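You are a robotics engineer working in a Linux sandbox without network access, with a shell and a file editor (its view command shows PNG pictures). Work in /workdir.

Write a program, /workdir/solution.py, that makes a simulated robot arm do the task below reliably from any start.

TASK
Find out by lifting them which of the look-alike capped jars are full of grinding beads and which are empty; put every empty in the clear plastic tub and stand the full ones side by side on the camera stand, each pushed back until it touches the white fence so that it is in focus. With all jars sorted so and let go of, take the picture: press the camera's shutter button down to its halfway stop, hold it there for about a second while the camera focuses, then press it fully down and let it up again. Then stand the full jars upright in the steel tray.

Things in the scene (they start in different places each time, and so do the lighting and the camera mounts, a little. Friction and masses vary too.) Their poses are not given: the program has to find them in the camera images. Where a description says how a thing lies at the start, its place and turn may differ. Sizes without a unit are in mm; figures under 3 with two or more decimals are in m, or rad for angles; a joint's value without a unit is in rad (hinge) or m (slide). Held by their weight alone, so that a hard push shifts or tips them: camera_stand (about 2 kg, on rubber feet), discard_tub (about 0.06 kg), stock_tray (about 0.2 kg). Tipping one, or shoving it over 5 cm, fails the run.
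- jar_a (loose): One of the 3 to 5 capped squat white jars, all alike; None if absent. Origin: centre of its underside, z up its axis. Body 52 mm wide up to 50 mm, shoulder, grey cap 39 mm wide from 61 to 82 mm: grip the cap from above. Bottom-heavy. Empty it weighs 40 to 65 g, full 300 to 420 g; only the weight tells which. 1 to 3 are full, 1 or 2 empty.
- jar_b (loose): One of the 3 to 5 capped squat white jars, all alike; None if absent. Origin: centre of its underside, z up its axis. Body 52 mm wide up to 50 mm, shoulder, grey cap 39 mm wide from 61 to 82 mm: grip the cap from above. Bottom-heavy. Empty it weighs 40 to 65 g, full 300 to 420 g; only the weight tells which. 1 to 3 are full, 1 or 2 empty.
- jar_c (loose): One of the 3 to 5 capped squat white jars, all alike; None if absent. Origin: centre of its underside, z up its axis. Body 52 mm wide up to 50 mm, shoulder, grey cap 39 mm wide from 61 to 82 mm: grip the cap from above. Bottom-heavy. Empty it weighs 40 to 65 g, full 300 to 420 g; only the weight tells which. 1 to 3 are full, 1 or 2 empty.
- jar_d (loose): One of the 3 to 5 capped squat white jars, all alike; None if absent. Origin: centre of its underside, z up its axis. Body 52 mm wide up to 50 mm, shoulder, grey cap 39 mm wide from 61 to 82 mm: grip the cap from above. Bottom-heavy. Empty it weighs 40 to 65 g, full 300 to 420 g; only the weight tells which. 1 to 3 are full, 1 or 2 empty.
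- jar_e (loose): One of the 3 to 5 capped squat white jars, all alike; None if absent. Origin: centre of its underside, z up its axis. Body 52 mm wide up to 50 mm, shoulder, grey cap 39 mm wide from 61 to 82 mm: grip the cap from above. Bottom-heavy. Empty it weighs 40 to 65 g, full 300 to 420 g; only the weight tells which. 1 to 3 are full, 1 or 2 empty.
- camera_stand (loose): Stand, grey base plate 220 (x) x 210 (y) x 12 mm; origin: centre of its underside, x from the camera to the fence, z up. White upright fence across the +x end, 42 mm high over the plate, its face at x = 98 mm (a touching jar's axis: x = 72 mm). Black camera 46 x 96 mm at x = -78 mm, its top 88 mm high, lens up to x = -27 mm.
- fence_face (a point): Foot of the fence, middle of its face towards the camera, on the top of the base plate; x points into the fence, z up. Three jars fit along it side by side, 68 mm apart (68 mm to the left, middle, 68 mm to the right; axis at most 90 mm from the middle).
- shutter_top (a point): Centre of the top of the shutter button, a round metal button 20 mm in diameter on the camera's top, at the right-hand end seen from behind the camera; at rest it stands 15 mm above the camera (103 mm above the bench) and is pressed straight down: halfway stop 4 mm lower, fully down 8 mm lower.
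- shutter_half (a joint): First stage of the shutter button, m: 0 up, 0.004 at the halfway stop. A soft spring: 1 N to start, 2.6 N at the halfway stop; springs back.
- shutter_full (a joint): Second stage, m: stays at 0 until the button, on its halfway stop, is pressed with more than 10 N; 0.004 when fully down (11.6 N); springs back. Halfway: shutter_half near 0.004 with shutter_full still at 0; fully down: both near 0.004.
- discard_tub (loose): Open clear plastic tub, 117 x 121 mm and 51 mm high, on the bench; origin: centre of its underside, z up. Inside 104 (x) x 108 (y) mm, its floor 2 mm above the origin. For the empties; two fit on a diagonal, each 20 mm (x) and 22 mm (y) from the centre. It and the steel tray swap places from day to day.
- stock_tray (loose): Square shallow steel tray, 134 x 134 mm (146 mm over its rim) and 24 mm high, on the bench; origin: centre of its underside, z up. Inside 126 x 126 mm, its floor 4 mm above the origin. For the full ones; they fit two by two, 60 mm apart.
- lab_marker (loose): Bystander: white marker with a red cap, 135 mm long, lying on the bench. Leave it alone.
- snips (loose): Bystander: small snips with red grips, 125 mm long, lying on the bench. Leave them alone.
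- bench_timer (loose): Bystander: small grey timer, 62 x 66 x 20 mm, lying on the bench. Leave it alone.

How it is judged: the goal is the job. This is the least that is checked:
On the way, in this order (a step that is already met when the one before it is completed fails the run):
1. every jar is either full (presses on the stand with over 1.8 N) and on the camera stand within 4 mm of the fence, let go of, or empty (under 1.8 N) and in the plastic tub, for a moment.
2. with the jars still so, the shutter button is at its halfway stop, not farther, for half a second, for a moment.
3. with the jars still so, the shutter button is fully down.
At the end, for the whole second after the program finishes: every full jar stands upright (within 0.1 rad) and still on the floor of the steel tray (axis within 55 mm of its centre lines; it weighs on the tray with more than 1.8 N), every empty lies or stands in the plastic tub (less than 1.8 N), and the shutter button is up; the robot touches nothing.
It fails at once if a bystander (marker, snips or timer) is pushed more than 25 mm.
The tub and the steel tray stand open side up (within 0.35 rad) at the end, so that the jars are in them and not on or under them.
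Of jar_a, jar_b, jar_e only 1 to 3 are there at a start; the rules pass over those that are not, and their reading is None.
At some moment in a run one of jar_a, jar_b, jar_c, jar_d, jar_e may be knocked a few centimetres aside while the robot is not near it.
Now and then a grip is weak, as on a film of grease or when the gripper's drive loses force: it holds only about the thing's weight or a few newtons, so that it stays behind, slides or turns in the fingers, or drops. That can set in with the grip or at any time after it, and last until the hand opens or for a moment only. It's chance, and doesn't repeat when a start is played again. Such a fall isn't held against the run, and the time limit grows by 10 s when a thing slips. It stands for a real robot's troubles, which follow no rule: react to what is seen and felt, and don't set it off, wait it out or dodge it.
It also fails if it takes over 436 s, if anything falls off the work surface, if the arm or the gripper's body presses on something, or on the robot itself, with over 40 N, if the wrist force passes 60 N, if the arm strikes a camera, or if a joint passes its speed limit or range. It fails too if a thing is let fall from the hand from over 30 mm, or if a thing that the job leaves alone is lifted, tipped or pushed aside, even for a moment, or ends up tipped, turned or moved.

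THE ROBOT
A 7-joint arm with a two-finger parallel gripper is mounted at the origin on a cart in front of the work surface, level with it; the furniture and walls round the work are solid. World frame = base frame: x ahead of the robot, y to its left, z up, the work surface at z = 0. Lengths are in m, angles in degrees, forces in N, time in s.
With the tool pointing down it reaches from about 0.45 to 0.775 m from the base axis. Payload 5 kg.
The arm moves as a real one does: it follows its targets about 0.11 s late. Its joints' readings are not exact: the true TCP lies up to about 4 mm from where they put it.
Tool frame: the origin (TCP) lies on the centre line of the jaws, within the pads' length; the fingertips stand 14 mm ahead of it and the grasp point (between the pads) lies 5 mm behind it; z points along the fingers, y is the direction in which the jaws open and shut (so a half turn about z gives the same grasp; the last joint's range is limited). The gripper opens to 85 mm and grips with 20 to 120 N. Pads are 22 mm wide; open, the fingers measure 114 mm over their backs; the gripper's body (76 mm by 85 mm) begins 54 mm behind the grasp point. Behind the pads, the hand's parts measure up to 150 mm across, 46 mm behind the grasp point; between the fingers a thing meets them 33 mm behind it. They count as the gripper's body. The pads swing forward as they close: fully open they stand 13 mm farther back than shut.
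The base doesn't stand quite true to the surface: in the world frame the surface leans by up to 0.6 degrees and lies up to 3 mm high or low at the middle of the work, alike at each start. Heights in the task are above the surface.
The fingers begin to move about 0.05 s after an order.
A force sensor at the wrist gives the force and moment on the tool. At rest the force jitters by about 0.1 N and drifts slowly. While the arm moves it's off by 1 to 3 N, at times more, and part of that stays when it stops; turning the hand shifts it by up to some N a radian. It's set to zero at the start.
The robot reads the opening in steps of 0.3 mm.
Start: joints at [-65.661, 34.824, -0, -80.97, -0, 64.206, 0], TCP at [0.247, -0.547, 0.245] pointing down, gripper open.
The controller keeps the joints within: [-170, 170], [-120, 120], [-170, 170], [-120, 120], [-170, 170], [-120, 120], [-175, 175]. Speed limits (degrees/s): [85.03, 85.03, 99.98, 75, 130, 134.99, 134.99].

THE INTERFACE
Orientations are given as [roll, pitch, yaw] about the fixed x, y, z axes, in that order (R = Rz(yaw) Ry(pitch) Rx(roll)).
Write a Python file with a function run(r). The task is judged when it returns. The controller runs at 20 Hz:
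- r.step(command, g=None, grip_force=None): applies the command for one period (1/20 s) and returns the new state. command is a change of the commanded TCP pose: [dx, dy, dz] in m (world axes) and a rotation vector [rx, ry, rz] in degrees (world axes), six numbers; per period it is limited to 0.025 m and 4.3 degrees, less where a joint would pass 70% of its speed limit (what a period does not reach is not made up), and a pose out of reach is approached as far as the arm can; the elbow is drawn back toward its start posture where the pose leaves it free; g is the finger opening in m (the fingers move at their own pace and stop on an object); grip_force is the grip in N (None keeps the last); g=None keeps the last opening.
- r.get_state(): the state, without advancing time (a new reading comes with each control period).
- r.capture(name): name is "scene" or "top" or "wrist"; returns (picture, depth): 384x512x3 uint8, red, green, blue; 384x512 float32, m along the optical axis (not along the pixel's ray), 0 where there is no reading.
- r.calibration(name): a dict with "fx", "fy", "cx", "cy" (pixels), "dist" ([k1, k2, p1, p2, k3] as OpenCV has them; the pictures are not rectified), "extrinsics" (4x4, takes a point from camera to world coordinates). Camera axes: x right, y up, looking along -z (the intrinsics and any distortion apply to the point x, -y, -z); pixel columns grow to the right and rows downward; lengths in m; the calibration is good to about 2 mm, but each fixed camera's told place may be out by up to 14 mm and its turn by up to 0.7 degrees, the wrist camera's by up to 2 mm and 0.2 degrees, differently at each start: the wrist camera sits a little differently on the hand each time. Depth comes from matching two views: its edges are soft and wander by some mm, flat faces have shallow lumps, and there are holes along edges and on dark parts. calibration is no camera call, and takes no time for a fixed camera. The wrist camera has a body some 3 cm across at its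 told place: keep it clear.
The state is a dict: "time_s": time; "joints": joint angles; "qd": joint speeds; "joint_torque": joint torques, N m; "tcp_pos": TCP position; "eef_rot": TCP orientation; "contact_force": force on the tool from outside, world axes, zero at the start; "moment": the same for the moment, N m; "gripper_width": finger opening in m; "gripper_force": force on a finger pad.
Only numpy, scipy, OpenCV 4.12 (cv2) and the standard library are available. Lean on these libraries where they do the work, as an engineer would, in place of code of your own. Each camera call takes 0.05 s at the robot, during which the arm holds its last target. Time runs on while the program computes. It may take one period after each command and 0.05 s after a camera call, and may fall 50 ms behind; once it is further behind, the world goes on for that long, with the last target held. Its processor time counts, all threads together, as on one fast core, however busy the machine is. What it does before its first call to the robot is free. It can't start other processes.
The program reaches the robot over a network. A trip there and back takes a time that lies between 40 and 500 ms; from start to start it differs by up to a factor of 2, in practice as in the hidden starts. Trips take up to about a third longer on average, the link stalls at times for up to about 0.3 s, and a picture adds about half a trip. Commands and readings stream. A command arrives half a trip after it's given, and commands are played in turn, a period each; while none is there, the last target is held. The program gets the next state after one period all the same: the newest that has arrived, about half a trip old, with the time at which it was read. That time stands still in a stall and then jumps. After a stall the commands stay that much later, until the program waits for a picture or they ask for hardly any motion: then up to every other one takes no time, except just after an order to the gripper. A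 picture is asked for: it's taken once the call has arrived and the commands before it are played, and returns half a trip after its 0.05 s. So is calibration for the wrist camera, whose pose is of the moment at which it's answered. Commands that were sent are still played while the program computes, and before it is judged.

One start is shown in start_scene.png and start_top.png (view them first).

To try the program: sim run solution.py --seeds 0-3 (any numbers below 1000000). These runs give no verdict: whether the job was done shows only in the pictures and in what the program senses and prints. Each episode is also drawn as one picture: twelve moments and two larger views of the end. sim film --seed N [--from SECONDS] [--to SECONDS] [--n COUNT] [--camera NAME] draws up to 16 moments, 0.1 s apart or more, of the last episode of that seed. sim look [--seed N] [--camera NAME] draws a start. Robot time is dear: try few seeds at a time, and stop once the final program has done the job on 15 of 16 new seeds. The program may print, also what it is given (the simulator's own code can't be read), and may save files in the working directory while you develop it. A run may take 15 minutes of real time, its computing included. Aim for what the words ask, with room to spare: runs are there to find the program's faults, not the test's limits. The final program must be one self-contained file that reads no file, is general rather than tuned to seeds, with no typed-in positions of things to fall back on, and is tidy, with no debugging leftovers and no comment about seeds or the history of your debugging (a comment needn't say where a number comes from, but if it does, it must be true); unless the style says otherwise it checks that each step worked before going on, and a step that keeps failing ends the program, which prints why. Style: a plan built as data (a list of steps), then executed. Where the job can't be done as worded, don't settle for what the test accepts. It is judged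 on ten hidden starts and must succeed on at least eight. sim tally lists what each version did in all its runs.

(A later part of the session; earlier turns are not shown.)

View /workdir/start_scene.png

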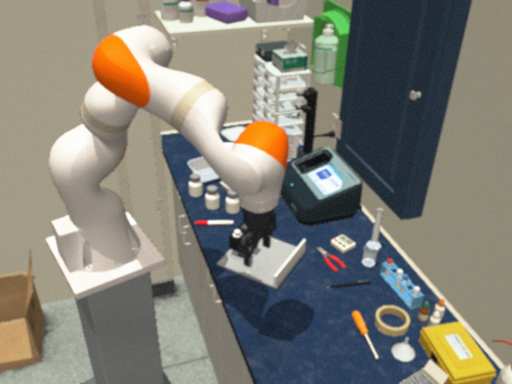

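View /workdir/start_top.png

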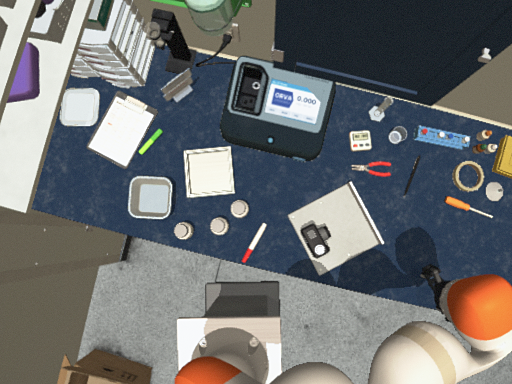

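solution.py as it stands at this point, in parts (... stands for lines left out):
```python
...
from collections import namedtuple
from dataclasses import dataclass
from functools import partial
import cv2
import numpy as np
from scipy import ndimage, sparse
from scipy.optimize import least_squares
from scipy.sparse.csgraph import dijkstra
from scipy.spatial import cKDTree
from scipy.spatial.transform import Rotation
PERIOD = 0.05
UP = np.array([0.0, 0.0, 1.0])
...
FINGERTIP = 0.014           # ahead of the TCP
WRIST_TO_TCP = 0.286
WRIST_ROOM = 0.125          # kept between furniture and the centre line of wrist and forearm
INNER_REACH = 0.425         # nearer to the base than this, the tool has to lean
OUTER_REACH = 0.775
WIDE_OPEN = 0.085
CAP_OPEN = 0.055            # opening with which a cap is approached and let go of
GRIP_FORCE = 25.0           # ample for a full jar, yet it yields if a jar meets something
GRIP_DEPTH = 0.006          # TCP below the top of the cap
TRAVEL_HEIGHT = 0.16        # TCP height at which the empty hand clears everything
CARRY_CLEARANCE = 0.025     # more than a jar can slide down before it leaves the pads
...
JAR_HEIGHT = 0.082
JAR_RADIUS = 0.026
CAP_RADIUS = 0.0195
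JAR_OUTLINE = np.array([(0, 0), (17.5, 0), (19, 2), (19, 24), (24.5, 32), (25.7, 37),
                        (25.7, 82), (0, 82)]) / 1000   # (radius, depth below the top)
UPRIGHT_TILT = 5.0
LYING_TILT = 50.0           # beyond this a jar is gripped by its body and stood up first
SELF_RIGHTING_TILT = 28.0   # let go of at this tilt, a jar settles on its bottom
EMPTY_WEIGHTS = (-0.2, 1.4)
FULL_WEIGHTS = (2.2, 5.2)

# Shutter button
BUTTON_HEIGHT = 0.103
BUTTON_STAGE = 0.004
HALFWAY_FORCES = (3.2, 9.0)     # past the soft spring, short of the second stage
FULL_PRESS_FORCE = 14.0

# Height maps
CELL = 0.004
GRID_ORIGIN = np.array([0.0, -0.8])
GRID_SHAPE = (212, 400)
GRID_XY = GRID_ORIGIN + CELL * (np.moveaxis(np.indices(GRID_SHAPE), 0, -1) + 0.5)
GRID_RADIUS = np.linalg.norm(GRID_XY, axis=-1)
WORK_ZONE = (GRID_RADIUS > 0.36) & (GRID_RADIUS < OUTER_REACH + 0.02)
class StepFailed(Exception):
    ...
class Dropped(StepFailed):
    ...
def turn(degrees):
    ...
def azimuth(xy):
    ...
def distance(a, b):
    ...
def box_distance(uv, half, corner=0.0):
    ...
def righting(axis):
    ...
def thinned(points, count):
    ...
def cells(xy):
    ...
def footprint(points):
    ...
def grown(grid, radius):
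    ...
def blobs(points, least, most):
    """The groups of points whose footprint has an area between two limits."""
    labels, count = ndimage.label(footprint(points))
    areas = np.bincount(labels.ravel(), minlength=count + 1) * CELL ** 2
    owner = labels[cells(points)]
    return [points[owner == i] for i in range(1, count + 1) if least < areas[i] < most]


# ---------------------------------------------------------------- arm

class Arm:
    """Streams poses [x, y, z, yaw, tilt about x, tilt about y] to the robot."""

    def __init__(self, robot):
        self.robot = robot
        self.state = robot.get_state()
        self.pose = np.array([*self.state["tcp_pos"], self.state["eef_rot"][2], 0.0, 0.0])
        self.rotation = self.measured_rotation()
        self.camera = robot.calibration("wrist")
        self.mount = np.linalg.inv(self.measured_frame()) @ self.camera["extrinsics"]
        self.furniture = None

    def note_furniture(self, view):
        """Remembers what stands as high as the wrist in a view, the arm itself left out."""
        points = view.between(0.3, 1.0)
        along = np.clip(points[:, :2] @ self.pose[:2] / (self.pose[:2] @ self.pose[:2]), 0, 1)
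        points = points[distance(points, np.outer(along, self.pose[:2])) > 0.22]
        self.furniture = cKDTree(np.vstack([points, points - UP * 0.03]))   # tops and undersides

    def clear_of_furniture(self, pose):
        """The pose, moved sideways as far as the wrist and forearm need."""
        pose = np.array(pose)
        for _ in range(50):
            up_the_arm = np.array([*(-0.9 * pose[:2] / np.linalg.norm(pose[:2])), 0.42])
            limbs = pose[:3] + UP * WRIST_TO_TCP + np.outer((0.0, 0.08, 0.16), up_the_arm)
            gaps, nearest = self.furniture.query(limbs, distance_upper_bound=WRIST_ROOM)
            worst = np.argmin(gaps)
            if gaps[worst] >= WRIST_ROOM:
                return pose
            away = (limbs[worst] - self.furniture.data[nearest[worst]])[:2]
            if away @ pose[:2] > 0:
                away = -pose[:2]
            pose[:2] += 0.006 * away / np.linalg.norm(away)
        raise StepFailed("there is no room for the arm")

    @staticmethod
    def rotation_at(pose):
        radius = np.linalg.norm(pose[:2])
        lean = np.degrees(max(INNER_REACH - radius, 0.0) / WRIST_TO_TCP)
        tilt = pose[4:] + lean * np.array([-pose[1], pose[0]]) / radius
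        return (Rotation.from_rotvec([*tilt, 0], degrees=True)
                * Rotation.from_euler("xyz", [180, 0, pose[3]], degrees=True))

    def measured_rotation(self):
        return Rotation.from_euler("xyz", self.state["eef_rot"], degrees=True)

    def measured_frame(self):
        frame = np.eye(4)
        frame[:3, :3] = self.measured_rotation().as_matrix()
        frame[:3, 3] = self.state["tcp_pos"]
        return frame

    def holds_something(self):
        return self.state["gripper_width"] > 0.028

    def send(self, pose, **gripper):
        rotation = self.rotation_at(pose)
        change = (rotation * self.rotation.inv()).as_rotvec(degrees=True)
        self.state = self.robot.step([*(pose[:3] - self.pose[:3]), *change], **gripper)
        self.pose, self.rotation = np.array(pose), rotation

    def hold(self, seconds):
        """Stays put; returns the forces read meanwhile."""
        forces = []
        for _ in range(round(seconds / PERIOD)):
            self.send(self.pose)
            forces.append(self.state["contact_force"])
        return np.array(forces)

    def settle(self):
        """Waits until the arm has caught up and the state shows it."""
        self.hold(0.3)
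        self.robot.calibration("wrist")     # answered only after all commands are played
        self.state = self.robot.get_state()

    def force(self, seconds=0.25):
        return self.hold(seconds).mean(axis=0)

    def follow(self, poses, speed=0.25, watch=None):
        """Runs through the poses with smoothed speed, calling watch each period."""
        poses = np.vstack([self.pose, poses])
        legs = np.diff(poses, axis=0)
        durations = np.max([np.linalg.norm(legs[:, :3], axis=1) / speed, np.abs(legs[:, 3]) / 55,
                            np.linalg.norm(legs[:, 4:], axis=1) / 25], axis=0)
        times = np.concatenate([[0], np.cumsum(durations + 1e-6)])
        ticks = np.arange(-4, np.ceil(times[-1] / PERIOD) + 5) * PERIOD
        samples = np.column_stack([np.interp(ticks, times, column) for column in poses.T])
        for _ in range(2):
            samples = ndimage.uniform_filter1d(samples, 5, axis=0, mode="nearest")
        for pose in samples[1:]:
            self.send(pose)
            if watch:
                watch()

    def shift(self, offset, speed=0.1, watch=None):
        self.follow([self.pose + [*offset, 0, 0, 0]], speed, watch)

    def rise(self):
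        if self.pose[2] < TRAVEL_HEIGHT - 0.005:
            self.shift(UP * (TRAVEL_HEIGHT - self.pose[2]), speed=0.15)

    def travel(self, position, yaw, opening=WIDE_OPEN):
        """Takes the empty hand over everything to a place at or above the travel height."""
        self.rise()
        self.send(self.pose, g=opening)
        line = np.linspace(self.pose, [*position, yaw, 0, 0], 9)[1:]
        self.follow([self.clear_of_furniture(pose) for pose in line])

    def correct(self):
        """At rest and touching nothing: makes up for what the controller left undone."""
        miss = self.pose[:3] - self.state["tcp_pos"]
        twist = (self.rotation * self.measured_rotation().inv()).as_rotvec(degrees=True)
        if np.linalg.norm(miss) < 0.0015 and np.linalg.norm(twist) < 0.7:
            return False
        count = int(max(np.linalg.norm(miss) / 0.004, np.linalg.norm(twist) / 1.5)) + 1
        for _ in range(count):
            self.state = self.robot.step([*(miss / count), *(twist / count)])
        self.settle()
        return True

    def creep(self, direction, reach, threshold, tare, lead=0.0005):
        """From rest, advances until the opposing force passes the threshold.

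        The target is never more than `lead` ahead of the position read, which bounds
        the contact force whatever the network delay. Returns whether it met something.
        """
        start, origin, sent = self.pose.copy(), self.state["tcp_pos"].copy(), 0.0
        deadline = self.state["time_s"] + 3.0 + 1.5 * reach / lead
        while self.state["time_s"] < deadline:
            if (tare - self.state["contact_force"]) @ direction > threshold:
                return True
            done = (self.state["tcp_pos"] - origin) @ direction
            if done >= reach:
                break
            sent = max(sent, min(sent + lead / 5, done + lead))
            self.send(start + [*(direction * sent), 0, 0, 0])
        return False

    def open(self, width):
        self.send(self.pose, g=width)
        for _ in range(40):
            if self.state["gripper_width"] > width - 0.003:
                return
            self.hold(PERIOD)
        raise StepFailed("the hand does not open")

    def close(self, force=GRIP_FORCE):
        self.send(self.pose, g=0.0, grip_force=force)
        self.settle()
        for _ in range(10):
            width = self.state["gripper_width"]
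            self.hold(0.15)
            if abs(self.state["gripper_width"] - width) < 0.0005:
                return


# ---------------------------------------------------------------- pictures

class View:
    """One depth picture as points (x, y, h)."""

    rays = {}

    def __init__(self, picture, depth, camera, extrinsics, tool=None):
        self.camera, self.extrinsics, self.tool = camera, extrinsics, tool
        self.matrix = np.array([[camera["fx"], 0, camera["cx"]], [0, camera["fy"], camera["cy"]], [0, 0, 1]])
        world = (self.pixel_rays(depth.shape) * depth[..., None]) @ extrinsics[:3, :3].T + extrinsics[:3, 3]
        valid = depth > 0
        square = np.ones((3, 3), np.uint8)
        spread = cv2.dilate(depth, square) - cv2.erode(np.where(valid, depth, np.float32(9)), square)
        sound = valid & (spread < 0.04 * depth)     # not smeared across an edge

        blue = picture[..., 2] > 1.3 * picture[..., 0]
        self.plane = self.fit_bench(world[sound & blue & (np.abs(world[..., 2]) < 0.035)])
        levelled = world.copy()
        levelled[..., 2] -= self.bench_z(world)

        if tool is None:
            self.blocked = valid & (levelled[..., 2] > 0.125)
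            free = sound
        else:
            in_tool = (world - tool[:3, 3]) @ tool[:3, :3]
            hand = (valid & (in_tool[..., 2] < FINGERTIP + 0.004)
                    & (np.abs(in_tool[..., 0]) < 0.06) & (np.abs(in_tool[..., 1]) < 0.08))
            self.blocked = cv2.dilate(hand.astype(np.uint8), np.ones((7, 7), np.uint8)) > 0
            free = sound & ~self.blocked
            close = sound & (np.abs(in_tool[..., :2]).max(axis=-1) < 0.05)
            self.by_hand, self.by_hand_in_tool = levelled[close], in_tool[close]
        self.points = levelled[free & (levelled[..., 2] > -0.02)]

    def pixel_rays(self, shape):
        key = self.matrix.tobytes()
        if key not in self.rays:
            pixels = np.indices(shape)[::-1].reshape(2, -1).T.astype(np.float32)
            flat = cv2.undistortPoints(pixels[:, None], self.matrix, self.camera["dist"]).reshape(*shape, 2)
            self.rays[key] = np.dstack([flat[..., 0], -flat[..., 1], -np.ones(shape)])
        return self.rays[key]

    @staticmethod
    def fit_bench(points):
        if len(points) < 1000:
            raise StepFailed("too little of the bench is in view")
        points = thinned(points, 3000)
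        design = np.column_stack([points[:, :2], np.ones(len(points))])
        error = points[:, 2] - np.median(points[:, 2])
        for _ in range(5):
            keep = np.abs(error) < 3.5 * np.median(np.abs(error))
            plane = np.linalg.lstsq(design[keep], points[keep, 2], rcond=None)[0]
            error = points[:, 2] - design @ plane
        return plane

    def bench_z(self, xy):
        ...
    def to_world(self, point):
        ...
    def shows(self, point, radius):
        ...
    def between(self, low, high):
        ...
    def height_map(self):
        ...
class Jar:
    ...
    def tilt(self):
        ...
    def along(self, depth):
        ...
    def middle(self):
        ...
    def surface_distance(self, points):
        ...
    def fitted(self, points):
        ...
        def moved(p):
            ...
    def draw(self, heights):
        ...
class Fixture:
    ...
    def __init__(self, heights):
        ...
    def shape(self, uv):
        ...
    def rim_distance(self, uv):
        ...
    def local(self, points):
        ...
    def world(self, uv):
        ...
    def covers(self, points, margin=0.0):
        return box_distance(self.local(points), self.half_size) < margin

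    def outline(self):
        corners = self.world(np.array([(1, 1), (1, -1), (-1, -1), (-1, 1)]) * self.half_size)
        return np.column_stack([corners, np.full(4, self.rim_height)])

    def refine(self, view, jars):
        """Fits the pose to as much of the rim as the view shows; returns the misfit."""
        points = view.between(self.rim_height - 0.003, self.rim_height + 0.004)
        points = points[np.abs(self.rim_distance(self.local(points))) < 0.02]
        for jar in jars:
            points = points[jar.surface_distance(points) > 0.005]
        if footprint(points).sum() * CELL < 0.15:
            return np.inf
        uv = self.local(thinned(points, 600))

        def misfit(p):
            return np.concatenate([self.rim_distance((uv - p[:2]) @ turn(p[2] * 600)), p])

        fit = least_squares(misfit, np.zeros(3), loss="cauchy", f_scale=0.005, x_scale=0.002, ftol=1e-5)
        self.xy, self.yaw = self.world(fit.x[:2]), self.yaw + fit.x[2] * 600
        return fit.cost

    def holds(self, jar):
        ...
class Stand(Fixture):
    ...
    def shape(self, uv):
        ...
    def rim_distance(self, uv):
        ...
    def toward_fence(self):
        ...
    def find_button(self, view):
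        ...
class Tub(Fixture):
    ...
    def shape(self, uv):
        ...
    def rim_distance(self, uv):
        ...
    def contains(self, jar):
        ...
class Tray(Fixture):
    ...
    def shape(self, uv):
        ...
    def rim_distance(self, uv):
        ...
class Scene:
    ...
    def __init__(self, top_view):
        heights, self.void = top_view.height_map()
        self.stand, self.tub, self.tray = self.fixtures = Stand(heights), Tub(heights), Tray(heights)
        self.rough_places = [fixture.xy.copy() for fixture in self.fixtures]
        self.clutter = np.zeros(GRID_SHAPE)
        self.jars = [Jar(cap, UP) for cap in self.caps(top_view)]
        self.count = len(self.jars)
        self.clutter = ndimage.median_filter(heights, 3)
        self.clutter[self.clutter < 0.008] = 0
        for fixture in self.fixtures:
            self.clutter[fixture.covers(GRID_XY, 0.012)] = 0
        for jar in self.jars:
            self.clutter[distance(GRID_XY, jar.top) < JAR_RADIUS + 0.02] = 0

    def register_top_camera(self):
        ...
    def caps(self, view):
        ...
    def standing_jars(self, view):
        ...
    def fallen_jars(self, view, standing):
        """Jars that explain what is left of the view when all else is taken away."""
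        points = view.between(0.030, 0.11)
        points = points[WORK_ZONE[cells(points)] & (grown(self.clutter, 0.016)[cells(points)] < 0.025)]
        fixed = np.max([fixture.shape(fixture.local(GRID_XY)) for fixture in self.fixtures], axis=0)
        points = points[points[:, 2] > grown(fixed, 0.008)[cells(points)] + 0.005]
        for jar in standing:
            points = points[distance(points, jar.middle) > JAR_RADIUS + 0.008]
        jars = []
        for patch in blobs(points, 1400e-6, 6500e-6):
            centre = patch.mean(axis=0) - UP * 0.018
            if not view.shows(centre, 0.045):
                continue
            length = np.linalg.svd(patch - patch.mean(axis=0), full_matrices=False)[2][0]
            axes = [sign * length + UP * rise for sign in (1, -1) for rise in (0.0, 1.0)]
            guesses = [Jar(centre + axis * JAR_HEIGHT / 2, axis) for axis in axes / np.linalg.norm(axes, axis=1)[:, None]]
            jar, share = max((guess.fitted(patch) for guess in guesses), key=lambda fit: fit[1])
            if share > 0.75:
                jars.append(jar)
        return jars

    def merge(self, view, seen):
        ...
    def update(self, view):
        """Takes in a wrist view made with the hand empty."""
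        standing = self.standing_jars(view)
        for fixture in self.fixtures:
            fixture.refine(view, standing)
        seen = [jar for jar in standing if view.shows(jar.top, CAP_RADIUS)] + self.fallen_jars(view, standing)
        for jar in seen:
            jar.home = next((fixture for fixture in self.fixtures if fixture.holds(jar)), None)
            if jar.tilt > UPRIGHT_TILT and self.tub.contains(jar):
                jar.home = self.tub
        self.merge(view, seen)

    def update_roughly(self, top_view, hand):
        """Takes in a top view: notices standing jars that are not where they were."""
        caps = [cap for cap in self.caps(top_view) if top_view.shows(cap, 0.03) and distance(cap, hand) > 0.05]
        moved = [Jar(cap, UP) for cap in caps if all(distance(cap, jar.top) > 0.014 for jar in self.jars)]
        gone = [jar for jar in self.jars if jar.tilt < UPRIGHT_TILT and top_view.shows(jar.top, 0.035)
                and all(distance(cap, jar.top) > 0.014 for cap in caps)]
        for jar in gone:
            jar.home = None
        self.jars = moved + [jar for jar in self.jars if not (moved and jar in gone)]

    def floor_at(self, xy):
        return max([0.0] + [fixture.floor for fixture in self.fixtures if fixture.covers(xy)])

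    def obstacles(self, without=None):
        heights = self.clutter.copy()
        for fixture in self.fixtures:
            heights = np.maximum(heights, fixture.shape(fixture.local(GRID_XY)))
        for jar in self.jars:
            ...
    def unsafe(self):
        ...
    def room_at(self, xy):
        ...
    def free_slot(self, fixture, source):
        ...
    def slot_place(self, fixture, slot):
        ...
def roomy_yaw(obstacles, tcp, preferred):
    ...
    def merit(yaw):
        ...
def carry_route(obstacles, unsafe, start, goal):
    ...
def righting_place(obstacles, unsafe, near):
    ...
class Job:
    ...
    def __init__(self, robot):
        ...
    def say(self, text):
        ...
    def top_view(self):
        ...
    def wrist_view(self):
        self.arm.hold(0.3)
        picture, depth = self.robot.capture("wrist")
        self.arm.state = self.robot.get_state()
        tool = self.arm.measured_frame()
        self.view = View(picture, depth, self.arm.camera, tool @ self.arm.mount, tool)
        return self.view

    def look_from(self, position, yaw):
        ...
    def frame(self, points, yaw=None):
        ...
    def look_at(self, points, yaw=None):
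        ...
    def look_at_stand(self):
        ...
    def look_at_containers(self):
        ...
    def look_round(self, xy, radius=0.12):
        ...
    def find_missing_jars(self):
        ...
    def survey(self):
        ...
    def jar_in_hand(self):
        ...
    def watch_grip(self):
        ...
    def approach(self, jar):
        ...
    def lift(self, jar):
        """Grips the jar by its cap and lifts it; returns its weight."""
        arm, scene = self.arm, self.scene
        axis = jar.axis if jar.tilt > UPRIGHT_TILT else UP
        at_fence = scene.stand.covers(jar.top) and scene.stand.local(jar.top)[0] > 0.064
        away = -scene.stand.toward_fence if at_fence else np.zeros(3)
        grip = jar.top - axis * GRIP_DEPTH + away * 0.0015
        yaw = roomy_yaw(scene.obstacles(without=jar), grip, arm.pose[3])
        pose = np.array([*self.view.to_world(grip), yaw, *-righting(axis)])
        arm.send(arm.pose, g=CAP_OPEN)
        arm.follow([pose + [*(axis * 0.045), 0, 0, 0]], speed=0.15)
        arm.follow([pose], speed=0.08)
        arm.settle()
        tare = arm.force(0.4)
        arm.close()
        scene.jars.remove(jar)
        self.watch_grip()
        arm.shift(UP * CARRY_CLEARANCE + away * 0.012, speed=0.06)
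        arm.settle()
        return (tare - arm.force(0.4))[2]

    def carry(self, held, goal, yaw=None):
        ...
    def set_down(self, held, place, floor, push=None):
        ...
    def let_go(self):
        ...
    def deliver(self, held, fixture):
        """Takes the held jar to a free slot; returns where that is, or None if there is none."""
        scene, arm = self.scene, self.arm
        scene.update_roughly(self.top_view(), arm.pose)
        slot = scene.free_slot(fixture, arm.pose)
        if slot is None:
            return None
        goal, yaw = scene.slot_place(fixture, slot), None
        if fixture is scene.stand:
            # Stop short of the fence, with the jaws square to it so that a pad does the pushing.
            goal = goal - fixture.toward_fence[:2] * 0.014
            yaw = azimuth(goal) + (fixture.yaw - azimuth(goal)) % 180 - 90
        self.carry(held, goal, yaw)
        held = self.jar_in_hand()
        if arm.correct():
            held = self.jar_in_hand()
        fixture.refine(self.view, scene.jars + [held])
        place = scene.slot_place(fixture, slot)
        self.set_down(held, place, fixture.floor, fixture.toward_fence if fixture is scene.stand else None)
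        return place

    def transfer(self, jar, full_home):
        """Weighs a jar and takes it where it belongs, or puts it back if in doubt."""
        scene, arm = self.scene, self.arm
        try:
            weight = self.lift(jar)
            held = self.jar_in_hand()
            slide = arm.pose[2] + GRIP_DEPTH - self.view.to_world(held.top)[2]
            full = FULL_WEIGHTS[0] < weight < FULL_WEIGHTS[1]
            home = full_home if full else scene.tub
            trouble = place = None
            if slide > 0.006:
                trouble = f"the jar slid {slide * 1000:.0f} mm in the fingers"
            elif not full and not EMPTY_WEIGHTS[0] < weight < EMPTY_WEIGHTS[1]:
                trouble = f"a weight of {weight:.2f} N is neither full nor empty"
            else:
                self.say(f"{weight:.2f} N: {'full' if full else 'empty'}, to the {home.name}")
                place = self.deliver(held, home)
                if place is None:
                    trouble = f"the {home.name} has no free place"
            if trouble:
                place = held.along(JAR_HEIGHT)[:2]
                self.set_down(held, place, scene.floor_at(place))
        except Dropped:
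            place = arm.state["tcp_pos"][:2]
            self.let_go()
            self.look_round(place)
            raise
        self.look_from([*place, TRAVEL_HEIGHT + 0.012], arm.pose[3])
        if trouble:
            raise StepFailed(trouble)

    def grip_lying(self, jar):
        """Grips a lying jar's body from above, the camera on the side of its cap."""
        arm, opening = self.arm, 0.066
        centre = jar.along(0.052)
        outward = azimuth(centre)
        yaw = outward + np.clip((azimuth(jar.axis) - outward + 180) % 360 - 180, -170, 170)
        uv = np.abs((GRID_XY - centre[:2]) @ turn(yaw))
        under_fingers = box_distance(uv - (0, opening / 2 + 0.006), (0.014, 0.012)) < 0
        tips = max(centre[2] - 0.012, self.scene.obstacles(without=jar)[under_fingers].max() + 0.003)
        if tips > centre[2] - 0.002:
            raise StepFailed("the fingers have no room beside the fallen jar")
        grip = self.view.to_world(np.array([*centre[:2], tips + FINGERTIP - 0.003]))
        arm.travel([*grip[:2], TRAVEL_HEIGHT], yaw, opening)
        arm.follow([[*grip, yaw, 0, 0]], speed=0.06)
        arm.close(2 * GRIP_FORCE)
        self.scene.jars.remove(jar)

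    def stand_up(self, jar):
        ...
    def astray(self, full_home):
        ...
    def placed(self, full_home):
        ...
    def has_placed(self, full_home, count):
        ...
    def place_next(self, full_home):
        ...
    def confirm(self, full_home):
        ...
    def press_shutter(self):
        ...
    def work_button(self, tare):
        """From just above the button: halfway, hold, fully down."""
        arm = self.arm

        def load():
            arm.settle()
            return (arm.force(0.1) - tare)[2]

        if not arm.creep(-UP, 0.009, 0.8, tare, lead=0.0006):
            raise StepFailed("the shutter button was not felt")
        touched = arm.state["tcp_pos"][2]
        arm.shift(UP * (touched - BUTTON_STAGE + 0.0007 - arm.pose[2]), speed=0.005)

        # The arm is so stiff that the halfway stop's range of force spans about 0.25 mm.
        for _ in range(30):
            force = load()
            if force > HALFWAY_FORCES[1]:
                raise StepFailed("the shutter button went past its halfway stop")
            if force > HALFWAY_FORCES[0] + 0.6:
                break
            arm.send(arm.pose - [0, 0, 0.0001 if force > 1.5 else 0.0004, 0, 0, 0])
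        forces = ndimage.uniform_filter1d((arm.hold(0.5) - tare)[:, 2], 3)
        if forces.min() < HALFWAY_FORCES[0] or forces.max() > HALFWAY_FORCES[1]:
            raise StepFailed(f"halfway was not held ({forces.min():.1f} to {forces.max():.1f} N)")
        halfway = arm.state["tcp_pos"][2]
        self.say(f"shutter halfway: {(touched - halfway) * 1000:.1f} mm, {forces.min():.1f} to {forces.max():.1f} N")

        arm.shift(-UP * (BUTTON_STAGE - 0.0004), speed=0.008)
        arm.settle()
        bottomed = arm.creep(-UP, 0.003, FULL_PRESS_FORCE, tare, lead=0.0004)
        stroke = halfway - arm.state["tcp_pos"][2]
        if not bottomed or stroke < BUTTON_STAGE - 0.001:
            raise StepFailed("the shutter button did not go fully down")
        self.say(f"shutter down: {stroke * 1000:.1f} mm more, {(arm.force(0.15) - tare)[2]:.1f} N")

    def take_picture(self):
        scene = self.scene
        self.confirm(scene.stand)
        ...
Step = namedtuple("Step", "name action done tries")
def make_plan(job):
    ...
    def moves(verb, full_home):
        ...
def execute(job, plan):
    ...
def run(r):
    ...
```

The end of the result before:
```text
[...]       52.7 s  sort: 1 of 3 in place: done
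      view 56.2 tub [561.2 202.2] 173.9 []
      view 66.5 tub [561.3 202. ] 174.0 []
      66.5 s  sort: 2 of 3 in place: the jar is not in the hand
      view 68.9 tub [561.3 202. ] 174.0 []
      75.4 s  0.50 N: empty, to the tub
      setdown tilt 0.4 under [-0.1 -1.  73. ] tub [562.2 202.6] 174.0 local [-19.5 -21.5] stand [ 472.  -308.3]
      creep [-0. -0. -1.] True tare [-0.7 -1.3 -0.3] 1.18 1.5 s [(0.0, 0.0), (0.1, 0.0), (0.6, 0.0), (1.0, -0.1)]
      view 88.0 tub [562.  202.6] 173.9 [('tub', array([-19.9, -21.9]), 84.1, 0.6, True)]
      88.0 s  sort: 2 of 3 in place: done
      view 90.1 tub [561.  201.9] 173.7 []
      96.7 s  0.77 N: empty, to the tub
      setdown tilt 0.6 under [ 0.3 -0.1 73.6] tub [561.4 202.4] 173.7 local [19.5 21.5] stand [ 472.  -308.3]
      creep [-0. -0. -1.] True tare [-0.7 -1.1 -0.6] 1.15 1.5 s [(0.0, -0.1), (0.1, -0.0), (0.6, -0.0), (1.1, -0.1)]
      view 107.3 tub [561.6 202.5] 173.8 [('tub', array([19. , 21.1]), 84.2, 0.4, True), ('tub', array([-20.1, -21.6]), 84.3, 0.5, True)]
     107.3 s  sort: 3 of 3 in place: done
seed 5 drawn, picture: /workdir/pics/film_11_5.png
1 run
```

```bash
cd /workdir; python3 - <<'E'
s=open('solution.py').read()
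def rep(a,b):
    global s
    assert s.count(a)==1,(s.count(a),a)
    s=s.replace(a,b)
# bench plane with a prior
rep("camera, extrinsics, tool=None):","camera, extrinsics, tool=None, known_plane=None):")
rep("(np.abs(world[..., 2]) < 0.035)])","(np.abs(world[..., 2]) < 0.035)], known_plane)")
rep('''    def fit_bench(points):
        if len(points) < 1000:
            raise StepFailed("too little of the bench is in view")
''','''    def fit_bench(points, known):
        """The plane z = a x + b y + c; an earlier fit steadies it when little bench is in view."""
        if len(points) < 1000:
            if known is None:
                raise StepFailed("too little of the bench is in view")
            return known
        prior, slopes = (0.0, np.zeros(2)) if known is None else (0.5, known[:2])
''')
rep("plane = np.linalg.lstsq(design[keep], points[keep, 2], rcond=None)[0]","""plane = np.linalg.lstsq(np.vstack([design[keep], prior * np.eye(2, 3)]),
                                    np.concatenate([points[keep, 2], prior * slopes]), rcond=None)[0]""")
rep("tool @ self.arm.mount, tool)","tool @ self.arm.mount, tool, self.view and self.view.plane)")
# refine again after a large shift
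rep('''    def refine(self, view, jars):
        """Fits the pose to as much of the rim as the view shows; returns the misfit."""
''','''    def refine(self, view, jars):
        """Fits the pose to as much of the rim as the view shows; returns the misfit."""
        for _ in range(4):
            before = self.xy
            misfit = self.fit_rim(view, jars)
            if distance(self.xy, before) < 0.003:
                break
        return misfit

    def fit_rim(self, view, jars):
''')
# tub bookkeeping
rep('''        for jar in seen:
            jar.home = next((fixture for fixture in self.fixtures if fixture.holds(jar)), None)
            if jar.tilt > UPRIGHT_TILT and self.tub.contains(jar):
                jar.home = self.tub
        self.merge(view, seen)
''','''        self.merge(view, seen)
        tub_is_full = sum(map(self.tub.contains, self.jars)) > 1
        for jar in seen:
            jar.home = next((fixture for fixture in self.fixtures if fixture.holds(jar)), None)
            if self.tub.contains(jar) and (tub_is_full or jar.tilt > LYING_TILT):
                jar.home = self.tub
            if any(distance(jar.middle, place) < 0.03 for place in self.doubts):
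                jar.home = None

    def take(self, jar):
        self.jars.remove(jar)
        self.doubts = [place for place in self.doubts if distance(jar.middle, place) >= 0.03]

    def doubt_newcomers(self, earlier):
        """After a fall: a jar that has turned up in the tub must be weighed before it may stay."""
        for jar in self.jars:
            if self.tub.contains(jar) and all(distance(jar.middle, old.middle) > 0.02 for old in earlier):
                jar.home = None
                self.doubts.append(jar.middle)
''')
rep("        self.count = len(self.jars)\n","        self.count = len(self.jars)\n        self.doubts = []\n")
rep("        scene.jars.remove(jar)\n        self.watch_grip()","        scene.take(jar)\n        self.watch_grip()")
rep("        self.scene.jars.remove(jar)\n","        self.scene.take(jar)\n")
rep('''        scene, arm = self.scene, self.arm
        try:
            weight = self.lift(jar)''','''        scene, arm = self.scene, self.arm
        full = False
        try:
            weight = self.lift(jar)''')
rep('''            place = arm.state["tcp_pos"][:2]
            self.let_go()
            self.look_round(place)
            raise
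''','''            place, earlier = arm.state["tcp_pos"][:2], list(scene.jars)
            self.let_go()
            self.look_round(place)
            if full:
                scene.doubt_newcomers(earlier)
            raise
''')
# tighter pose keeping
rep("np.linalg.norm(miss) < 0.0015 and np.linalg.norm(twist) < 0.7","np.linalg.norm(miss) < 0.0008 and np.linalg.norm(twist) < 0.5")
rep("def follow(self, poses, speed=0.25,","def follow(self, poses, speed=0.22,")
# shutter
a=s.index("        # The arm is so stiff"); b=s.index("        arm.shift(-UP * (BUTTON_STAGE - 0.0004)")
s=s[:a]+'''        # The arm is so stiff that the halfway stop's range of force spans about 0.25 mm.
        arrived = None
        for _ in range(40):
            force = load()
            if force > HALFWAY_FORCES[1]:
                raise StepFailed("the shutter button went past its halfway stop")
            arrived = (arrived or arm.state["time_s"]) if force > HALFWAY_FORCES[0] else None
            if force > HALFWAY_FORCES[0] + 1.0:
                break
            arm.send(arm.pose - [0, 0, 0.0001 if force > 1.5 else 0.0004, 0, 0, 0])
        else:
            raise StepFailed("the shutter button's halfway stop was not felt")
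        forces = (arm.hold(max(FOCUS_TIME - (arm.state["time_s"] - arrived), 0.2)) - tare)[:, 2]
        if forces.min() < HALFWAY_FORCES[0] or forces.max() > HALFWAY_FORCES[1]:
            raise StepFailed(f"halfway was not held ({forces.min():.1f} to {forces.max():.1f} N)")
        halfway = arm.state["tcp_pos"][2]
        self.say(f"shutter halfway: {(touched - halfway) * 1000:.1f} mm, {forces.mean():.1f} N, "
                 f"felt for {arm.state['time_s'] - arrived:.1f} s")

'''+s[b:]
rep("FULL_PRESS_FORCE =","FOCUS_TIME = 0.7                # s felt at the stop; the delays before and after add to it\nFULL_PRESS_FORCE =")
open('solution.py','w').write(s)
E
python3 -m pyflakes solution.py 2>&1 | head; awk 'length>120{print FILENAME": "FNR}' solution.py; sed -n '/^class Job/,$p' solution.py
```

```text
solution.py: 634
class Job:
    """The actions and checks from which the plan is built."""

    def __init__(self, robot):
        self.robot = robot
        self.arm = Arm(robot)
        self.top_camera = robot.calibration("top")
        self.top_extrinsics = np.array(self.top_camera["extrinsics"])
        self.scene = self.view = None

    def say(self, text):
        print(f"{self.arm.state['time_s']:6.1f} s  {text}")

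    # Looking

    def top_view(self):
        return View(*self.robot.capture("top"), self.top_camera, self.top_extrinsics)

    def wrist_view(self):
        self.arm.hold(0.3)
        picture, depth = self.robot.capture("wrist")
        self.arm.state = self.robot.get_state()
        tool = self.arm.measured_frame()
        self.view = View(picture, depth, self.arm.camera, tool @ self.arm.mount, tool, self.view and self.view.plane)
        return self.view

    def look_from(self, position, yaw):
        self.arm.travel(position, yaw)
        self.scene.update(self.wrist_view())
        self.arm.correct()

    def frame(self, points, yaw=None):
        """Moves to where the wrist camera has all the points in view, ahead of the fingers."""
        points = np.asarray(points)
        yaw = azimuth(points.mean(axis=0)) if yaw is None else yaw
        uv = points[:, :2] @ turn(yaw)
        side = (uv[:, 1].min() + uv[:, 1].max()) / 2
        forward, left, behind = self.arm.mount[:3, 3] * (1, -1, -1)
        for z in np.arange(TRAVEL_HEIGHT + 0.03, 0.41, 0.01):
            drop = z + behind - points[:, 2]
            ahead = (uv[:, 0] - 0.14 * drop).max()
            if (ahead - uv[:, 0] < 0.5 * drop).all() and (np.abs(uv[:, 1] - side) < 0.55 * drop).all():
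                break
        self.arm.travel([*(turn(yaw) @ (ahead - forward, side - left)), z], yaw)
        return self.wrist_view()

    def look_at(self, points, yaw=None):
        self.scene.update(self.frame(points, yaw))

    def look_at_stand(self):
        stand = self.scene.stand
        marks = [(-0.095, -0.03, BUTTON_HEIGHT), (0.11, -0.11, 0.054), (0.11, 0.11, 0.054), (0.10, 0.0, 0.094)]
        points = np.array([(*stand.world(mark[:2]), mark[2]) for mark in marks])
        outward = azimuth(stand.xy)
        self.look_at(points, outward + np.clip((stand.yaw - outward + 180) % 360 - 180, -60, 60))

    def look_at_containers(self):
        scene = self.scene
        loose = [jar.top + (dx, 0, 0) for jar in scene.jars if not scene.stand.covers(jar.middle)
                 for dx in (-JAR_RADIUS, JAR_RADIUS)]
        self.look_at(np.vstack([scene.tub.outline(), scene.tray.outline(), *loose]))

    def look_round(self, xy, radius=0.12):
        self.look_at([(xy[0] + dx, xy[1] + dy, 0.05) for dx in (-radius, radius) for dy in (-radius, radius)])

    def find_missing_jars(self):
        """Sweeps the bench until all jars are accounted for."""
        scene = self.scene
        bearings = [azimuth(fixture.xy) for fixture in scene.fixtures]
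        sweep = [turn(bearing) @ (radius, 0) for radius in (0.52, 0.62)
                 for bearing in np.linspace(min(bearings) - 10, max(bearings) + 5, 3)]
        for look in [self.look_at_containers, self.look_at_stand] + [partial(self.look_round, xy) for xy in sweep]:
            if len(scene.jars) >= scene.count:
                return
            look()
        if len(scene.jars) < scene.count:
            raise StepFailed("a jar is nowhere to be seen")

    def survey(self):
        top_view = self.top_view()
        scene = self.scene = Scene(top_view)
        self.arm.note_furniture(top_view)
        self.look_at_stand()
        stand = scene.stand
        sideways = stand.local(stand.find_button(self.view))[1] - stand.button[1]
        stand.xy = stand.world((0, sideways))
        self.look_at_containers()
        misfit, pose = scene.tub.refine(self.view, scene.jars), (scene.tub.xy, scene.tub.yaw)
        scene.tub.yaw += 90     # the tub is not quite square
        if scene.tub.refine(self.view, scene.jars) > misfit:
            scene.tub.xy, scene.tub.yaw = pose
        self.top_extrinsics[:2, 3] += scene.register_top_camera()
        scene.count = max(scene.count, len(scene.jars))
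        if not 3 <= scene.count <= 5:
            raise StepFailed(f"{scene.count} jars seen, 3 to 5 expected")
        self.say(f"{scene.count} jars")

    def jar_in_hand(self):
        """Looks at the jar between the fingers and returns its pose."""
        view = self.wrist_view()
        x, y, z = view.by_hand_in_tool.T
        on_cap = (np.hypot(x, y) < 0.012) & (z > -0.025) & (z < FINGERTIP + 0.01)
        if not self.arm.holds_something() or on_cap.sum() < 200:
            raise Dropped("the jar is not in the hand")
        cap = np.median(z[on_cap])
        on_jar = (z > cap - 0.01) & (z < cap + 0.07) & ((np.abs(y) < 0.013) | (z > FINGERTIP + 0.008))
        guess = Jar(view.by_hand[on_cap].mean(axis=0), -view.tool[:3, 2])
        return guess.fitted(view.by_hand[on_jar & (np.hypot(x, y) < 0.036)])[0]

    # Handling

    def watch_grip(self):
        if not self.arm.holds_something():
            raise Dropped("the jar slipped out of the hand")

    def approach(self, jar):
        """Hovers over the jar and measures it afresh; returns it as now seen."""
        scene = self.scene
        for _ in range(3):
            yaw = roomy_yaw(scene.obstacles(without=jar), jar.top - UP * GRIP_DEPTH, azimuth(jar.top))
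            last = jar.middle
            self.look_from([*last[:2], TRAVEL_HEIGHT + max(jar.top[2] - JAR_HEIGHT, 0)], yaw)
            seen = [other for other in scene.jars if self.view.shows(other.middle, CAP_RADIUS)]
            jar = min(seen, key=lambda other: distance(other.middle, last), default=None)
            if jar is None or distance(jar.middle, last) > 0.05:
                self.look_round(last)
                return None
            if distance(jar.middle, last) < 0.015:
                return jar
        raise StepFailed("the jar does not stay where it was seen")

    def lift(self, jar):
        """Grips the jar by its cap and lifts it; returns its weight."""
        arm, scene = self.arm, self.scene
        axis = jar.axis if jar.tilt > UPRIGHT_TILT else UP
        at_fence = scene.stand.covers(jar.top) and scene.stand.local(jar.top)[0] > 0.064
        away = -scene.stand.toward_fence if at_fence else np.zeros(3)
        grip = jar.top - axis * GRIP_DEPTH + away * 0.0015
        yaw = roomy_yaw(scene.obstacles(without=jar), grip, arm.pose[3])
        pose = np.array([*self.view.to_world(grip), yaw, *-righting(axis)])
        arm.send(arm.pose, g=CAP_OPEN)
        arm.follow([pose + [*(axis * 0.045), 0, 0, 0]], speed=0.15)
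        arm.follow([pose], speed=0.08)
        arm.settle()
        tare = arm.force(0.4)
        arm.close()
        scene.take(jar)
        self.watch_grip()
        arm.shift(UP * CARRY_CLEARANCE + away * 0.012, speed=0.06)
        arm.settle()
        return (tare - arm.force(0.4))[2]

    def carry(self, held, goal, yaw=None):
        """Takes the held jar to hover over the goal."""
        arm, scene = self.arm, self.scene
        obstacles = scene.obstacles()
        underside = self.view.to_world(held.along(JAR_HEIGHT))
        hang = np.linalg.norm(arm.pose[:3] - underside)
        route = carry_route(obstacles, scene.unsafe(), arm.pose[:2], goal)
        if yaw is None:
            tcp = np.array([*goal, scene.floor_at(goal) + hang])
            yaw = roomy_yaw(obstacles, tcp, azimuth(goal) + arm.pose[3] - azimuth(arm.pose))
        poses = np.zeros((len(route), 6))
        poses[:, :2] = route[:, :2]
        poses[:, 2] = route[:, 2] + self.view.bench_z(route) + hang
        poses[:, 3] = np.linspace(arm.pose[3], yaw, len(route))
        poses[0, 2] = max(poses[0, 2], arm.pose[2])
        if poses[0, 2] > arm.pose[2] + 0.003 or arm.pose[4:].any():
            arm.follow(poses[:1], 0.12, self.watch_grip)
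        arm.follow(poses, 0.15, self.watch_grip)

    def set_down(self, held, place, floor, push=None):
        """Lowers the held jar to a place, pushes it on until it touches if asked, and lets go."""
        arm = self.arm
        tilt = righting(held.axis) if held.tilt > 2.0 else np.zeros(2)
        underside = self.view.to_world(held.along(JAR_HEIGHT)) - self.view.tool[:3, 3]
        underside = Rotation.from_rotvec([*tilt, 0], degrees=True).apply(underside)
        hover = self.view.to_world(np.array([*place, floor + 0.0015])) - underside
        if push is not None:
            hover -= push * 0.002
        pose = np.array([*hover, arm.pose[3], *(arm.pose[4:] + tilt)])
        above = pose.copy()
        above[2] = max(arm.pose[2], pose[2])
        if push is not None:
            above[:3] -= push * 0.004
        arm.follow([above], 0.08, self.watch_grip)
        arm.follow([pose], 0.08, self.watch_grip)
        arm.settle()
        tare = arm.force(0.2)
        if push is not None:
            if not arm.creep(push, 0.007, 2.5, tare):
                self.say("the fence was not felt")
            arm.settle()
            tare = arm.force(0.15)
        if not arm.creep(-UP, 0.005, 2.5, tare):
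            self.say("the floor was not felt")
        self.let_go()

    def let_go(self):
        self.arm.open(CAP_OPEN)
        self.arm.rise()

    def deliver(self, held, fixture):
        """Takes the held jar to a free slot; returns where that is, or None if there is none."""
        scene, arm = self.scene, self.arm
        scene.update_roughly(self.top_view(), arm.pose)
        slot = scene.free_slot(fixture, arm.pose)
        if slot is None:
            return None
        goal, yaw = scene.slot_place(fixture, slot), None
        if fixture is scene.stand:
            # Stop short of the fence, with the jaws square to it so that a pad does the pushing.
            goal = goal - fixture.toward_fence[:2] * 0.014
            yaw = azimuth(goal) + (fixture.yaw - azimuth(goal)) % 180 - 90
        self.carry(held, goal, yaw)
        held = self.jar_in_hand()
        if arm.correct():
            held = self.jar_in_hand()
        fixture.refine(self.view, scene.jars + [held])
        place = scene.slot_place(fixture, slot)
        self.set_down(held, place, fixture.floor, fixture.toward_fence if fixture is scene.stand else None)
        return place

    def transfer(self, jar, full_home):
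        """Weighs a jar and takes it where it belongs, or puts it back if in doubt."""
        scene, arm = self.scene, self.arm
        full = False
        try:
            weight = self.lift(jar)
            held = self.jar_in_hand()
            slide = arm.pose[2] + GRIP_DEPTH - self.view.to_world(held.top)[2]
            full = FULL_WEIGHTS[0] < weight < FULL_WEIGHTS[1]
            home = full_home if full else scene.tub
            trouble = place = None
            if slide > 0.006:
                trouble = f"the jar slid {slide * 1000:.0f} mm in the fingers"
            elif not full and not EMPTY_WEIGHTS[0] < weight < EMPTY_WEIGHTS[1]:
                trouble = f"a weight of {weight:.2f} N is neither full nor empty"
            else:
                self.say(f"{weight:.2f} N: {'full' if full else 'empty'}, to the {home.name}")
                place = self.deliver(held, home)
                if place is None:
                    trouble = f"the {home.name} has no free place"
            if trouble:
                place = held.along(JAR_HEIGHT)[:2]
                self.set_down(held, place, scene.floor_at(place))
        except Dropped:
            place, earlier = arm.state["tcp_pos"][:2], list(scene.jars)
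            self.let_go()
            self.look_round(place)
            if full:
                scene.doubt_newcomers(earlier)
            raise
        self.look_from([*place, TRAVEL_HEIGHT + 0.012], arm.pose[3])
        if trouble:
            raise StepFailed(trouble)

    def grip_lying(self, jar):
        """Grips a lying jar's body from above, the camera on the side of its cap."""
        arm, opening = self.arm, 0.066
        centre = jar.along(0.052)
        outward = azimuth(centre)
        yaw = outward + np.clip((azimuth(jar.axis) - outward + 180) % 360 - 180, -170, 170)
        uv = np.abs((GRID_XY - centre[:2]) @ turn(yaw))
        under_fingers = box_distance(uv - (0, opening / 2 + 0.006), (0.014, 0.012)) < 0
        tips = max(centre[2] - 0.012, self.scene.obstacles(without=jar)[under_fingers].max() + 0.003)
        if tips > centre[2] - 0.002:
            raise StepFailed("the fingers have no room beside the fallen jar")
        grip = self.view.to_world(np.array([*centre[:2], tips + FINGERTIP - 0.003]))
        arm.travel([*grip[:2], TRAVEL_HEIGHT], yaw, opening)
        arm.follow([[*grip, yaw, 0, 0]], speed=0.06)
        arm.close(2 * GRIP_FORCE)
        self.scene.take(jar)

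    def stand_up(self, jar):
        """Lifts a lying jar, leans the hand until the jar is nearly upright, and sets it down."""
        arm, scene = self.arm, self.scene
        self.say("standing a fallen jar up")
        spot, yaw = righting_place(scene.obstacles(without=jar), scene.unsafe(), scene.stand.xy)
        self.grip_lying(jar)
        try:
            lean = min(jar.tilt - SELF_RIGHTING_TILT, 64.0)
            tilt = turn(yaw) @ (0, -lean)
            motion = (Rotation.from_rotvec([*tilt, 0], degrees=True)
                      * Rotation.from_euler("z", yaw - arm.pose[3], degrees=True))
            bottom = motion.apply(self.view.to_world(jar.along(JAR_HEIGHT)) - arm.pose[:3])
            lowest = bottom[2] - JAR_RADIUS * np.sin(np.radians(jar.tilt - lean))
            down = self.view.to_world(np.array([*spot, 0.004 - lowest]))
            self.watch_grip()
            arm.shift(UP * (TRAVEL_HEIGHT - arm.pose[2]), watch=self.watch_grip)
            arm.follow([[*spot, TRAVEL_HEIGHT, yaw, 0, 0]], 0.15, self.watch_grip)
            arm.follow([[*spot, down[2] + 0.05, yaw, *tilt]], 0.1, self.watch_grip)
            arm.settle()
            arm.correct()
            arm.follow([[*down, yaw, *tilt]], 0.04, self.watch_grip)
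            arm.settle()
            arm.creep(-UP, 0.012, 2.0, arm.force(), lead=0.001)
            arm.open(0.075)
            arm.shift(arm.rotation.apply((0, 0, -0.07)), speed=0.04)
        except Dropped:
            spot = arm.state["tcp_pos"][:2]
            raise
        finally:
            arm.rise()
            arm.follow([[*arm.pose[:4], 0, 0]])
            self.look_round(spot)

    # Steps and their checks

    def astray(self, full_home):
        """The jars that are not yet where they belong."""
        return [jar for jar in self.scene.jars if jar.home not in (full_home, self.scene.tub)]

    def placed(self, full_home):
        return len(self.scene.jars) - len(self.astray(full_home))

    def has_placed(self, full_home, count):
        return self.placed(full_home) >= count

    def place_next(self, full_home):
        """Moves one jar: first any that blocks a slot, else the one nearest the bench's edge."""
        scene = self.scene
        self.find_missing_jars()
        to_edge = np.minimum(ndimage.distance_transform_edt(~scene.void) * CELL, 0.1)
        jar = min(self.astray(full_home), default=None, key=lambda jar: (
            not (full_home.covers(jar.middle) or scene.tub.covers(jar.middle)),
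            to_edge[cells(jar.middle)], distance(jar.middle, full_home.xy)))
        jar = jar and self.approach(jar)
        if jar in self.astray(full_home):
            if jar.tilt > LYING_TILT:
                self.stand_up(jar)
            else:
                self.transfer(jar, full_home)

    def confirm(self, full_home):
        """Looks at all jars again and puts right any that has been disturbed."""
        scene = self.scene
        for jar in scene.jars:
            jar.home = None
        self.look_at_containers()
        if full_home is scene.stand:
            self.look_at_stand()
        for _ in range(scene.count + 2):
            if self.has_placed(full_home, scene.count):
                return
            self.place_next(full_home)
        raise StepFailed("the jars do not stay in their places")

    def press_shutter(self):
        arm, stand = self.arm, self.scene.stand
        yaw = arm.pose[3]
        self.look_from([*stand.world(stand.button), TRAVEL_HEIGHT + 0.02], yaw)
        button = self.view.to_world(stand.find_button(self.view))
        arm.send(arm.pose, g=0.0, grip_force=GRIP_FORCE)
        arm.follow([[*(button + UP * (FINGERTIP + 0.004)), yaw, 0, 0]], speed=0.06)
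        arm.settle()
        try:
            self.work_button(arm.force(0.5))
        finally:
            arm.shift(UP * 0.015, speed=0.03)
            arm.rise()

    def work_button(self, tare):
        """From just above the button: halfway, hold, fully down."""
        arm = self.arm

        def load():
            arm.settle()
            return (arm.force(0.1) - tare)[2]

        if not arm.creep(-UP, 0.009, 0.8, tare, lead=0.0006):
            raise StepFailed("the shutter button was not felt")
        touched = arm.state["tcp_pos"][2]
        arm.shift(UP * (touched - BUTTON_STAGE + 0.0007 - arm.pose[2]), speed=0.005)

        # The arm is so stiff that the halfway stop's range of force spans about 0.25 mm.
        arrived = None
        for _ in range(40):
            force = load()
            if force > HALFWAY_FORCES[1]:
                raise StepFailed("the shutter button went past its halfway stop")
            arrived = (arrived or arm.state["time_s"]) if force > HALFWAY_FORCES[0] else None
            if force > HALFWAY_FORCES[0] + 1.0:
                break
            arm.send(arm.pose - [0, 0, 0.0001 if force > 1.5 else 0.0004, 0, 0, 0])
        else:
            raise StepFailed("the shutter button's halfway stop was not felt")
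        forces = (arm.hold(max(FOCUS_TIME - (arm.state["time_s"] - arrived), 0.2)) - tare)[:, 2]
        if forces.min() < HALFWAY_FORCES[0] or forces.max() > HALFWAY_FORCES[1]:
            raise StepFailed(f"halfway was not held ({forces.min():.1f} to {forces.max():.1f} N)")
        halfway = arm.state["tcp_pos"][2]
        self.say(f"shutter halfway: {(touched - halfway) * 1000:.1f} mm, {forces.mean():.1f} N, "
                 f"felt for {arm.state['time_s'] - arrived:.1f} s")

        arm.shift(-UP * (BUTTON_STAGE - 0.0004), speed=0.008)
        arm.settle()
        bottomed = arm.creep(-UP, 0.003, FULL_PRESS_FORCE, tare, lead=0.0004)
        stroke = halfway - arm.state["tcp_pos"][2]
        if not bottomed or stroke < BUTTON_STAGE - 0.001:
            raise StepFailed("the shutter button did not go fully down")
        self.say(f"shutter down: {stroke * 1000:.1f} mm more, {(arm.force(0.15) - tare)[2]:.1f} N")

    def take_picture(self):
        scene = self.scene
        self.confirm(scene.stand)
        self.press_shutter()
        self.look_at_stand()
        scene.stand.find_button(self.view)      # it must be up again
        if not self.has_placed(scene.stand, scene.count):
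            raise StepFailed("a jar moved while the picture was taken")


Step = namedtuple("Step", "name action done tries")


def make_plan(job):
    """The steps after the survey. One without a check of its own fails by raising StepFailed."""
    scene = job.scene

    def moves(verb, full_home):
        return [Step(f"{verb}: {count} of {scene.count} in place", partial(job.place_next, full_home),
                     partial(job.has_placed, full_home, count), 6) for count in range(1, scene.count + 1)]

    return [*moves("sort", scene.stand),
            Step("take the picture", job.take_picture, None, 4),
            *moves("stow", scene.tray),
            Step("check the tray and the tub", partial(job.confirm, scene.tray), None, 3)]


def execute(job, plan):
    """Runs the steps in turn; returns False at the first that keeps failing."""
    for step in plan:
        if step.done and step.done():
            continue
        for _ in range(step.tries):
            try:
                step.action()
                if step.done and not step.done():
                    raise StepFailed("the jars are not yet seen in place")
            except StepFailed as failure:
                reason = failure
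                job.say(f"{step.name}: {reason}")
                if not (step.done and step.done()):
                    continue
            job.say(f"{step.name}: done")
            break
        else:
            job.say(f"giving up at '{step.name}' after {step.tries} tries: {reason}")
            return False
    return True


def run(r):
    job = Job(r)
    if execute(job, [Step("survey the bench", job.survey, None, 2)]) and execute(job, make_plan(job)):
        job.say("job done")
```

```bash
cd /workdir; python3 - <<'E'
s=open('solution.py').read()
def rep(a,b):
    global s
    assert s.count(a)==1,(s.count(a),a)
    s=s.replace(a,b)
rep('''            axes = [sign * length + UP * rise for sign in (1, -1) for rise in (0.0, 1.0)]
            guesses = [Jar(centre + axis * JAR_HEIGHT / 2, axis) for axis in axes / np.linalg.norm(axes, axis=1)[:, None]]
''','''            axes = np.array([sign * length + UP * rise for sign in (1, -1) for rise in (0.0, 1.0)])
            axes /= np.linalg.norm(axes, axis=1, keepdims=True)
            guesses = [Jar(centre + axis * JAR_HEIGHT / 2, axis) for axis in axes]
''')
rep('''    def frame(self, points, yaw=None):
        """Moves to where the wrist camera has all the points in view, ahead of the fingers."""''','''    def look_at(self, points, yaw=None):
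        """Looks from where the wrist camera has all the points in view, ahead of the fingers."""''')
rep('''        self.arm.travel([*(turn(yaw) @ (ahead - forward, side - left)), z], yaw)
        return self.wrist_view()

    def look_at(self, points, yaw=None):
        self.scene.update(self.frame(points, yaw))
''','''        self.look_from([*(turn(yaw) @ (ahead - forward, side - left)), z], yaw)
''')
rep('''    def placed(self, full_home):
        return len(self.scene.jars) - len(self.astray(full_home))

    def has_placed(self, full_home, count):
        return self.placed(full_home) >= count
''','''    def has_placed(self, full_home, count):
        return len(self.scene.jars) - len(self.astray(full_home)) >= count
''')
open('solution.py','w').write(s)
E
time sim run solution.py --seeds 100-103 | grep -v "in place: done"
```

```text
seed 100: ran (227.68 s, 5.92 s of it while the program computed)
  peaks (forces smoothed over 0.04 s; joint_speed as a share of its limit): {'wrist_N': 21.44, 'joint_speed': 0.55}
  printed:
       7.8 s  5 jars
       7.8 s  survey the bench: done
      19.1 s  3.70 N: full, to the stand
      49.0 s  0.71 N: empty, to the tub
      68.9 s  3.75 N: full, to the stand
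      94.1 s  3.65 N: full, to the stand
     118.1 s  0.49 N: empty, to the tub
     151.0 s  shutter halfway: 4.1 mm, 4.9 N, felt for 0.7 s
     153.8 s  shutter down: 4.3 mm more, 15.6 N
     157.3 s  take the picture: done
     165.9 s  3.79 N: full, to the tray
     188.1 s  3.76 N: full, to the tray
     211.4 s  3.71 N: full, to the tray
     226.1 s  check the tray and the tub: done
     226.1 s  job done
seed 101: ran (219.6 s, 5.18 s of it while the program computed)
  peaks (forces smoothed over 0.04 s; joint_speed as a share of its limit): {'wrist_N': 21.39, 'joint_speed': 0.39}
  printed:
       8.5 s  4 jars
       8.5 s  survey the bench: done
      18.0 s  3.76 N: full, to the stand
      46.4 s  0.80 N: empty, to the tub
      68.8 s  4.08 N: full, to the stand
      93.3 s  3.77 N: full, to the stand
     134.4 s  shutter halfway: 4.1 mm, 5.5 N, felt for 1.0 s
     137.7 s  shutter down: 4.3 mm more, 16.7 N
     141.3 s  take the picture: done
     150.5 s  3.62 N: full, to the tray
     175.9 s  4.05 N: full, to the tray
     201.6 s  3.79 N: full, to the tray
     218.0 s  check the tray and the tub: done
     218.0 s  job done
seed 102: ran (196.18 s, 4.69 s of it while the program computed)
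  peaks (forces smoothed over 0.04 s; joint_speed as a share of its limit): {'wrist_N': 20.94, 'joint_speed': 0.55}
  printed:
       8.6 s  4 jars
       8.6 s  survey the bench: done
      18.2 s  0.84 N: empty, to the tub
      41.2 s  3.67 N: full, to the stand
      70.6 s  3.85 N: full, to the stand
      98.2 s  0.64 N: empty, to the tub
     133.1 s  shutter halfway: 4.1 mm, 5.0 N, felt for 1.0 s
     136.3 s  shutter down: 4.3 mm more, 14.1 N
     140.0 s  take the picture: done
     149.2 s  3.81 N: full, to the tray
     176.7 s  3.84 N: full, to the tray
     194.6 s  check the tray and the tub: done
     194.6 s  job done
seed 103: ran (181.87 s, 4.67 s of it while the program computed)
  peaks (forces smoothed over 0.04 s; joint_speed as a share of its limit): {'wrist_N': 21.6, 'joint_speed': 0.45}
  printed:
       8.5 s  3 jars
       8.5 s  survey the bench: done
      17.7 s  3.10 N: full, to the stand
      49.2 s  0.55 N: empty, to the tub
      77.4 s  sort: 3 of 3 in place: the jar slid 13 mm in the fingers
      85.4 s  3.10 N: full, to the stand
     125.6 s  shutter halfway: 4.0 mm, 4.5 N, felt for 0.7 s
     128.8 s  shutter down: 4.3 mm more, 16.7 N
     132.7 s  take the picture: done
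     141.7 s  3.38 N: full, to the tray
     164.9 s  3.09 N: full, to the tray
     180.3 s  check the tray and the tub: done
     180.3 s  job done
seed 100 drawn, picture: /workdir/pics/film_15_100.png
seed 101 drawn, picture: /workdir/pics/film_15_101.png
seed 102 drawn, picture: /workdir/pics/film_15_102.png
seed 103 drawn, picture: /workdir/pics/film_15_103.png
4 run

real	6m4.494s
user	0m0.041s
sys	0m0.001s
```

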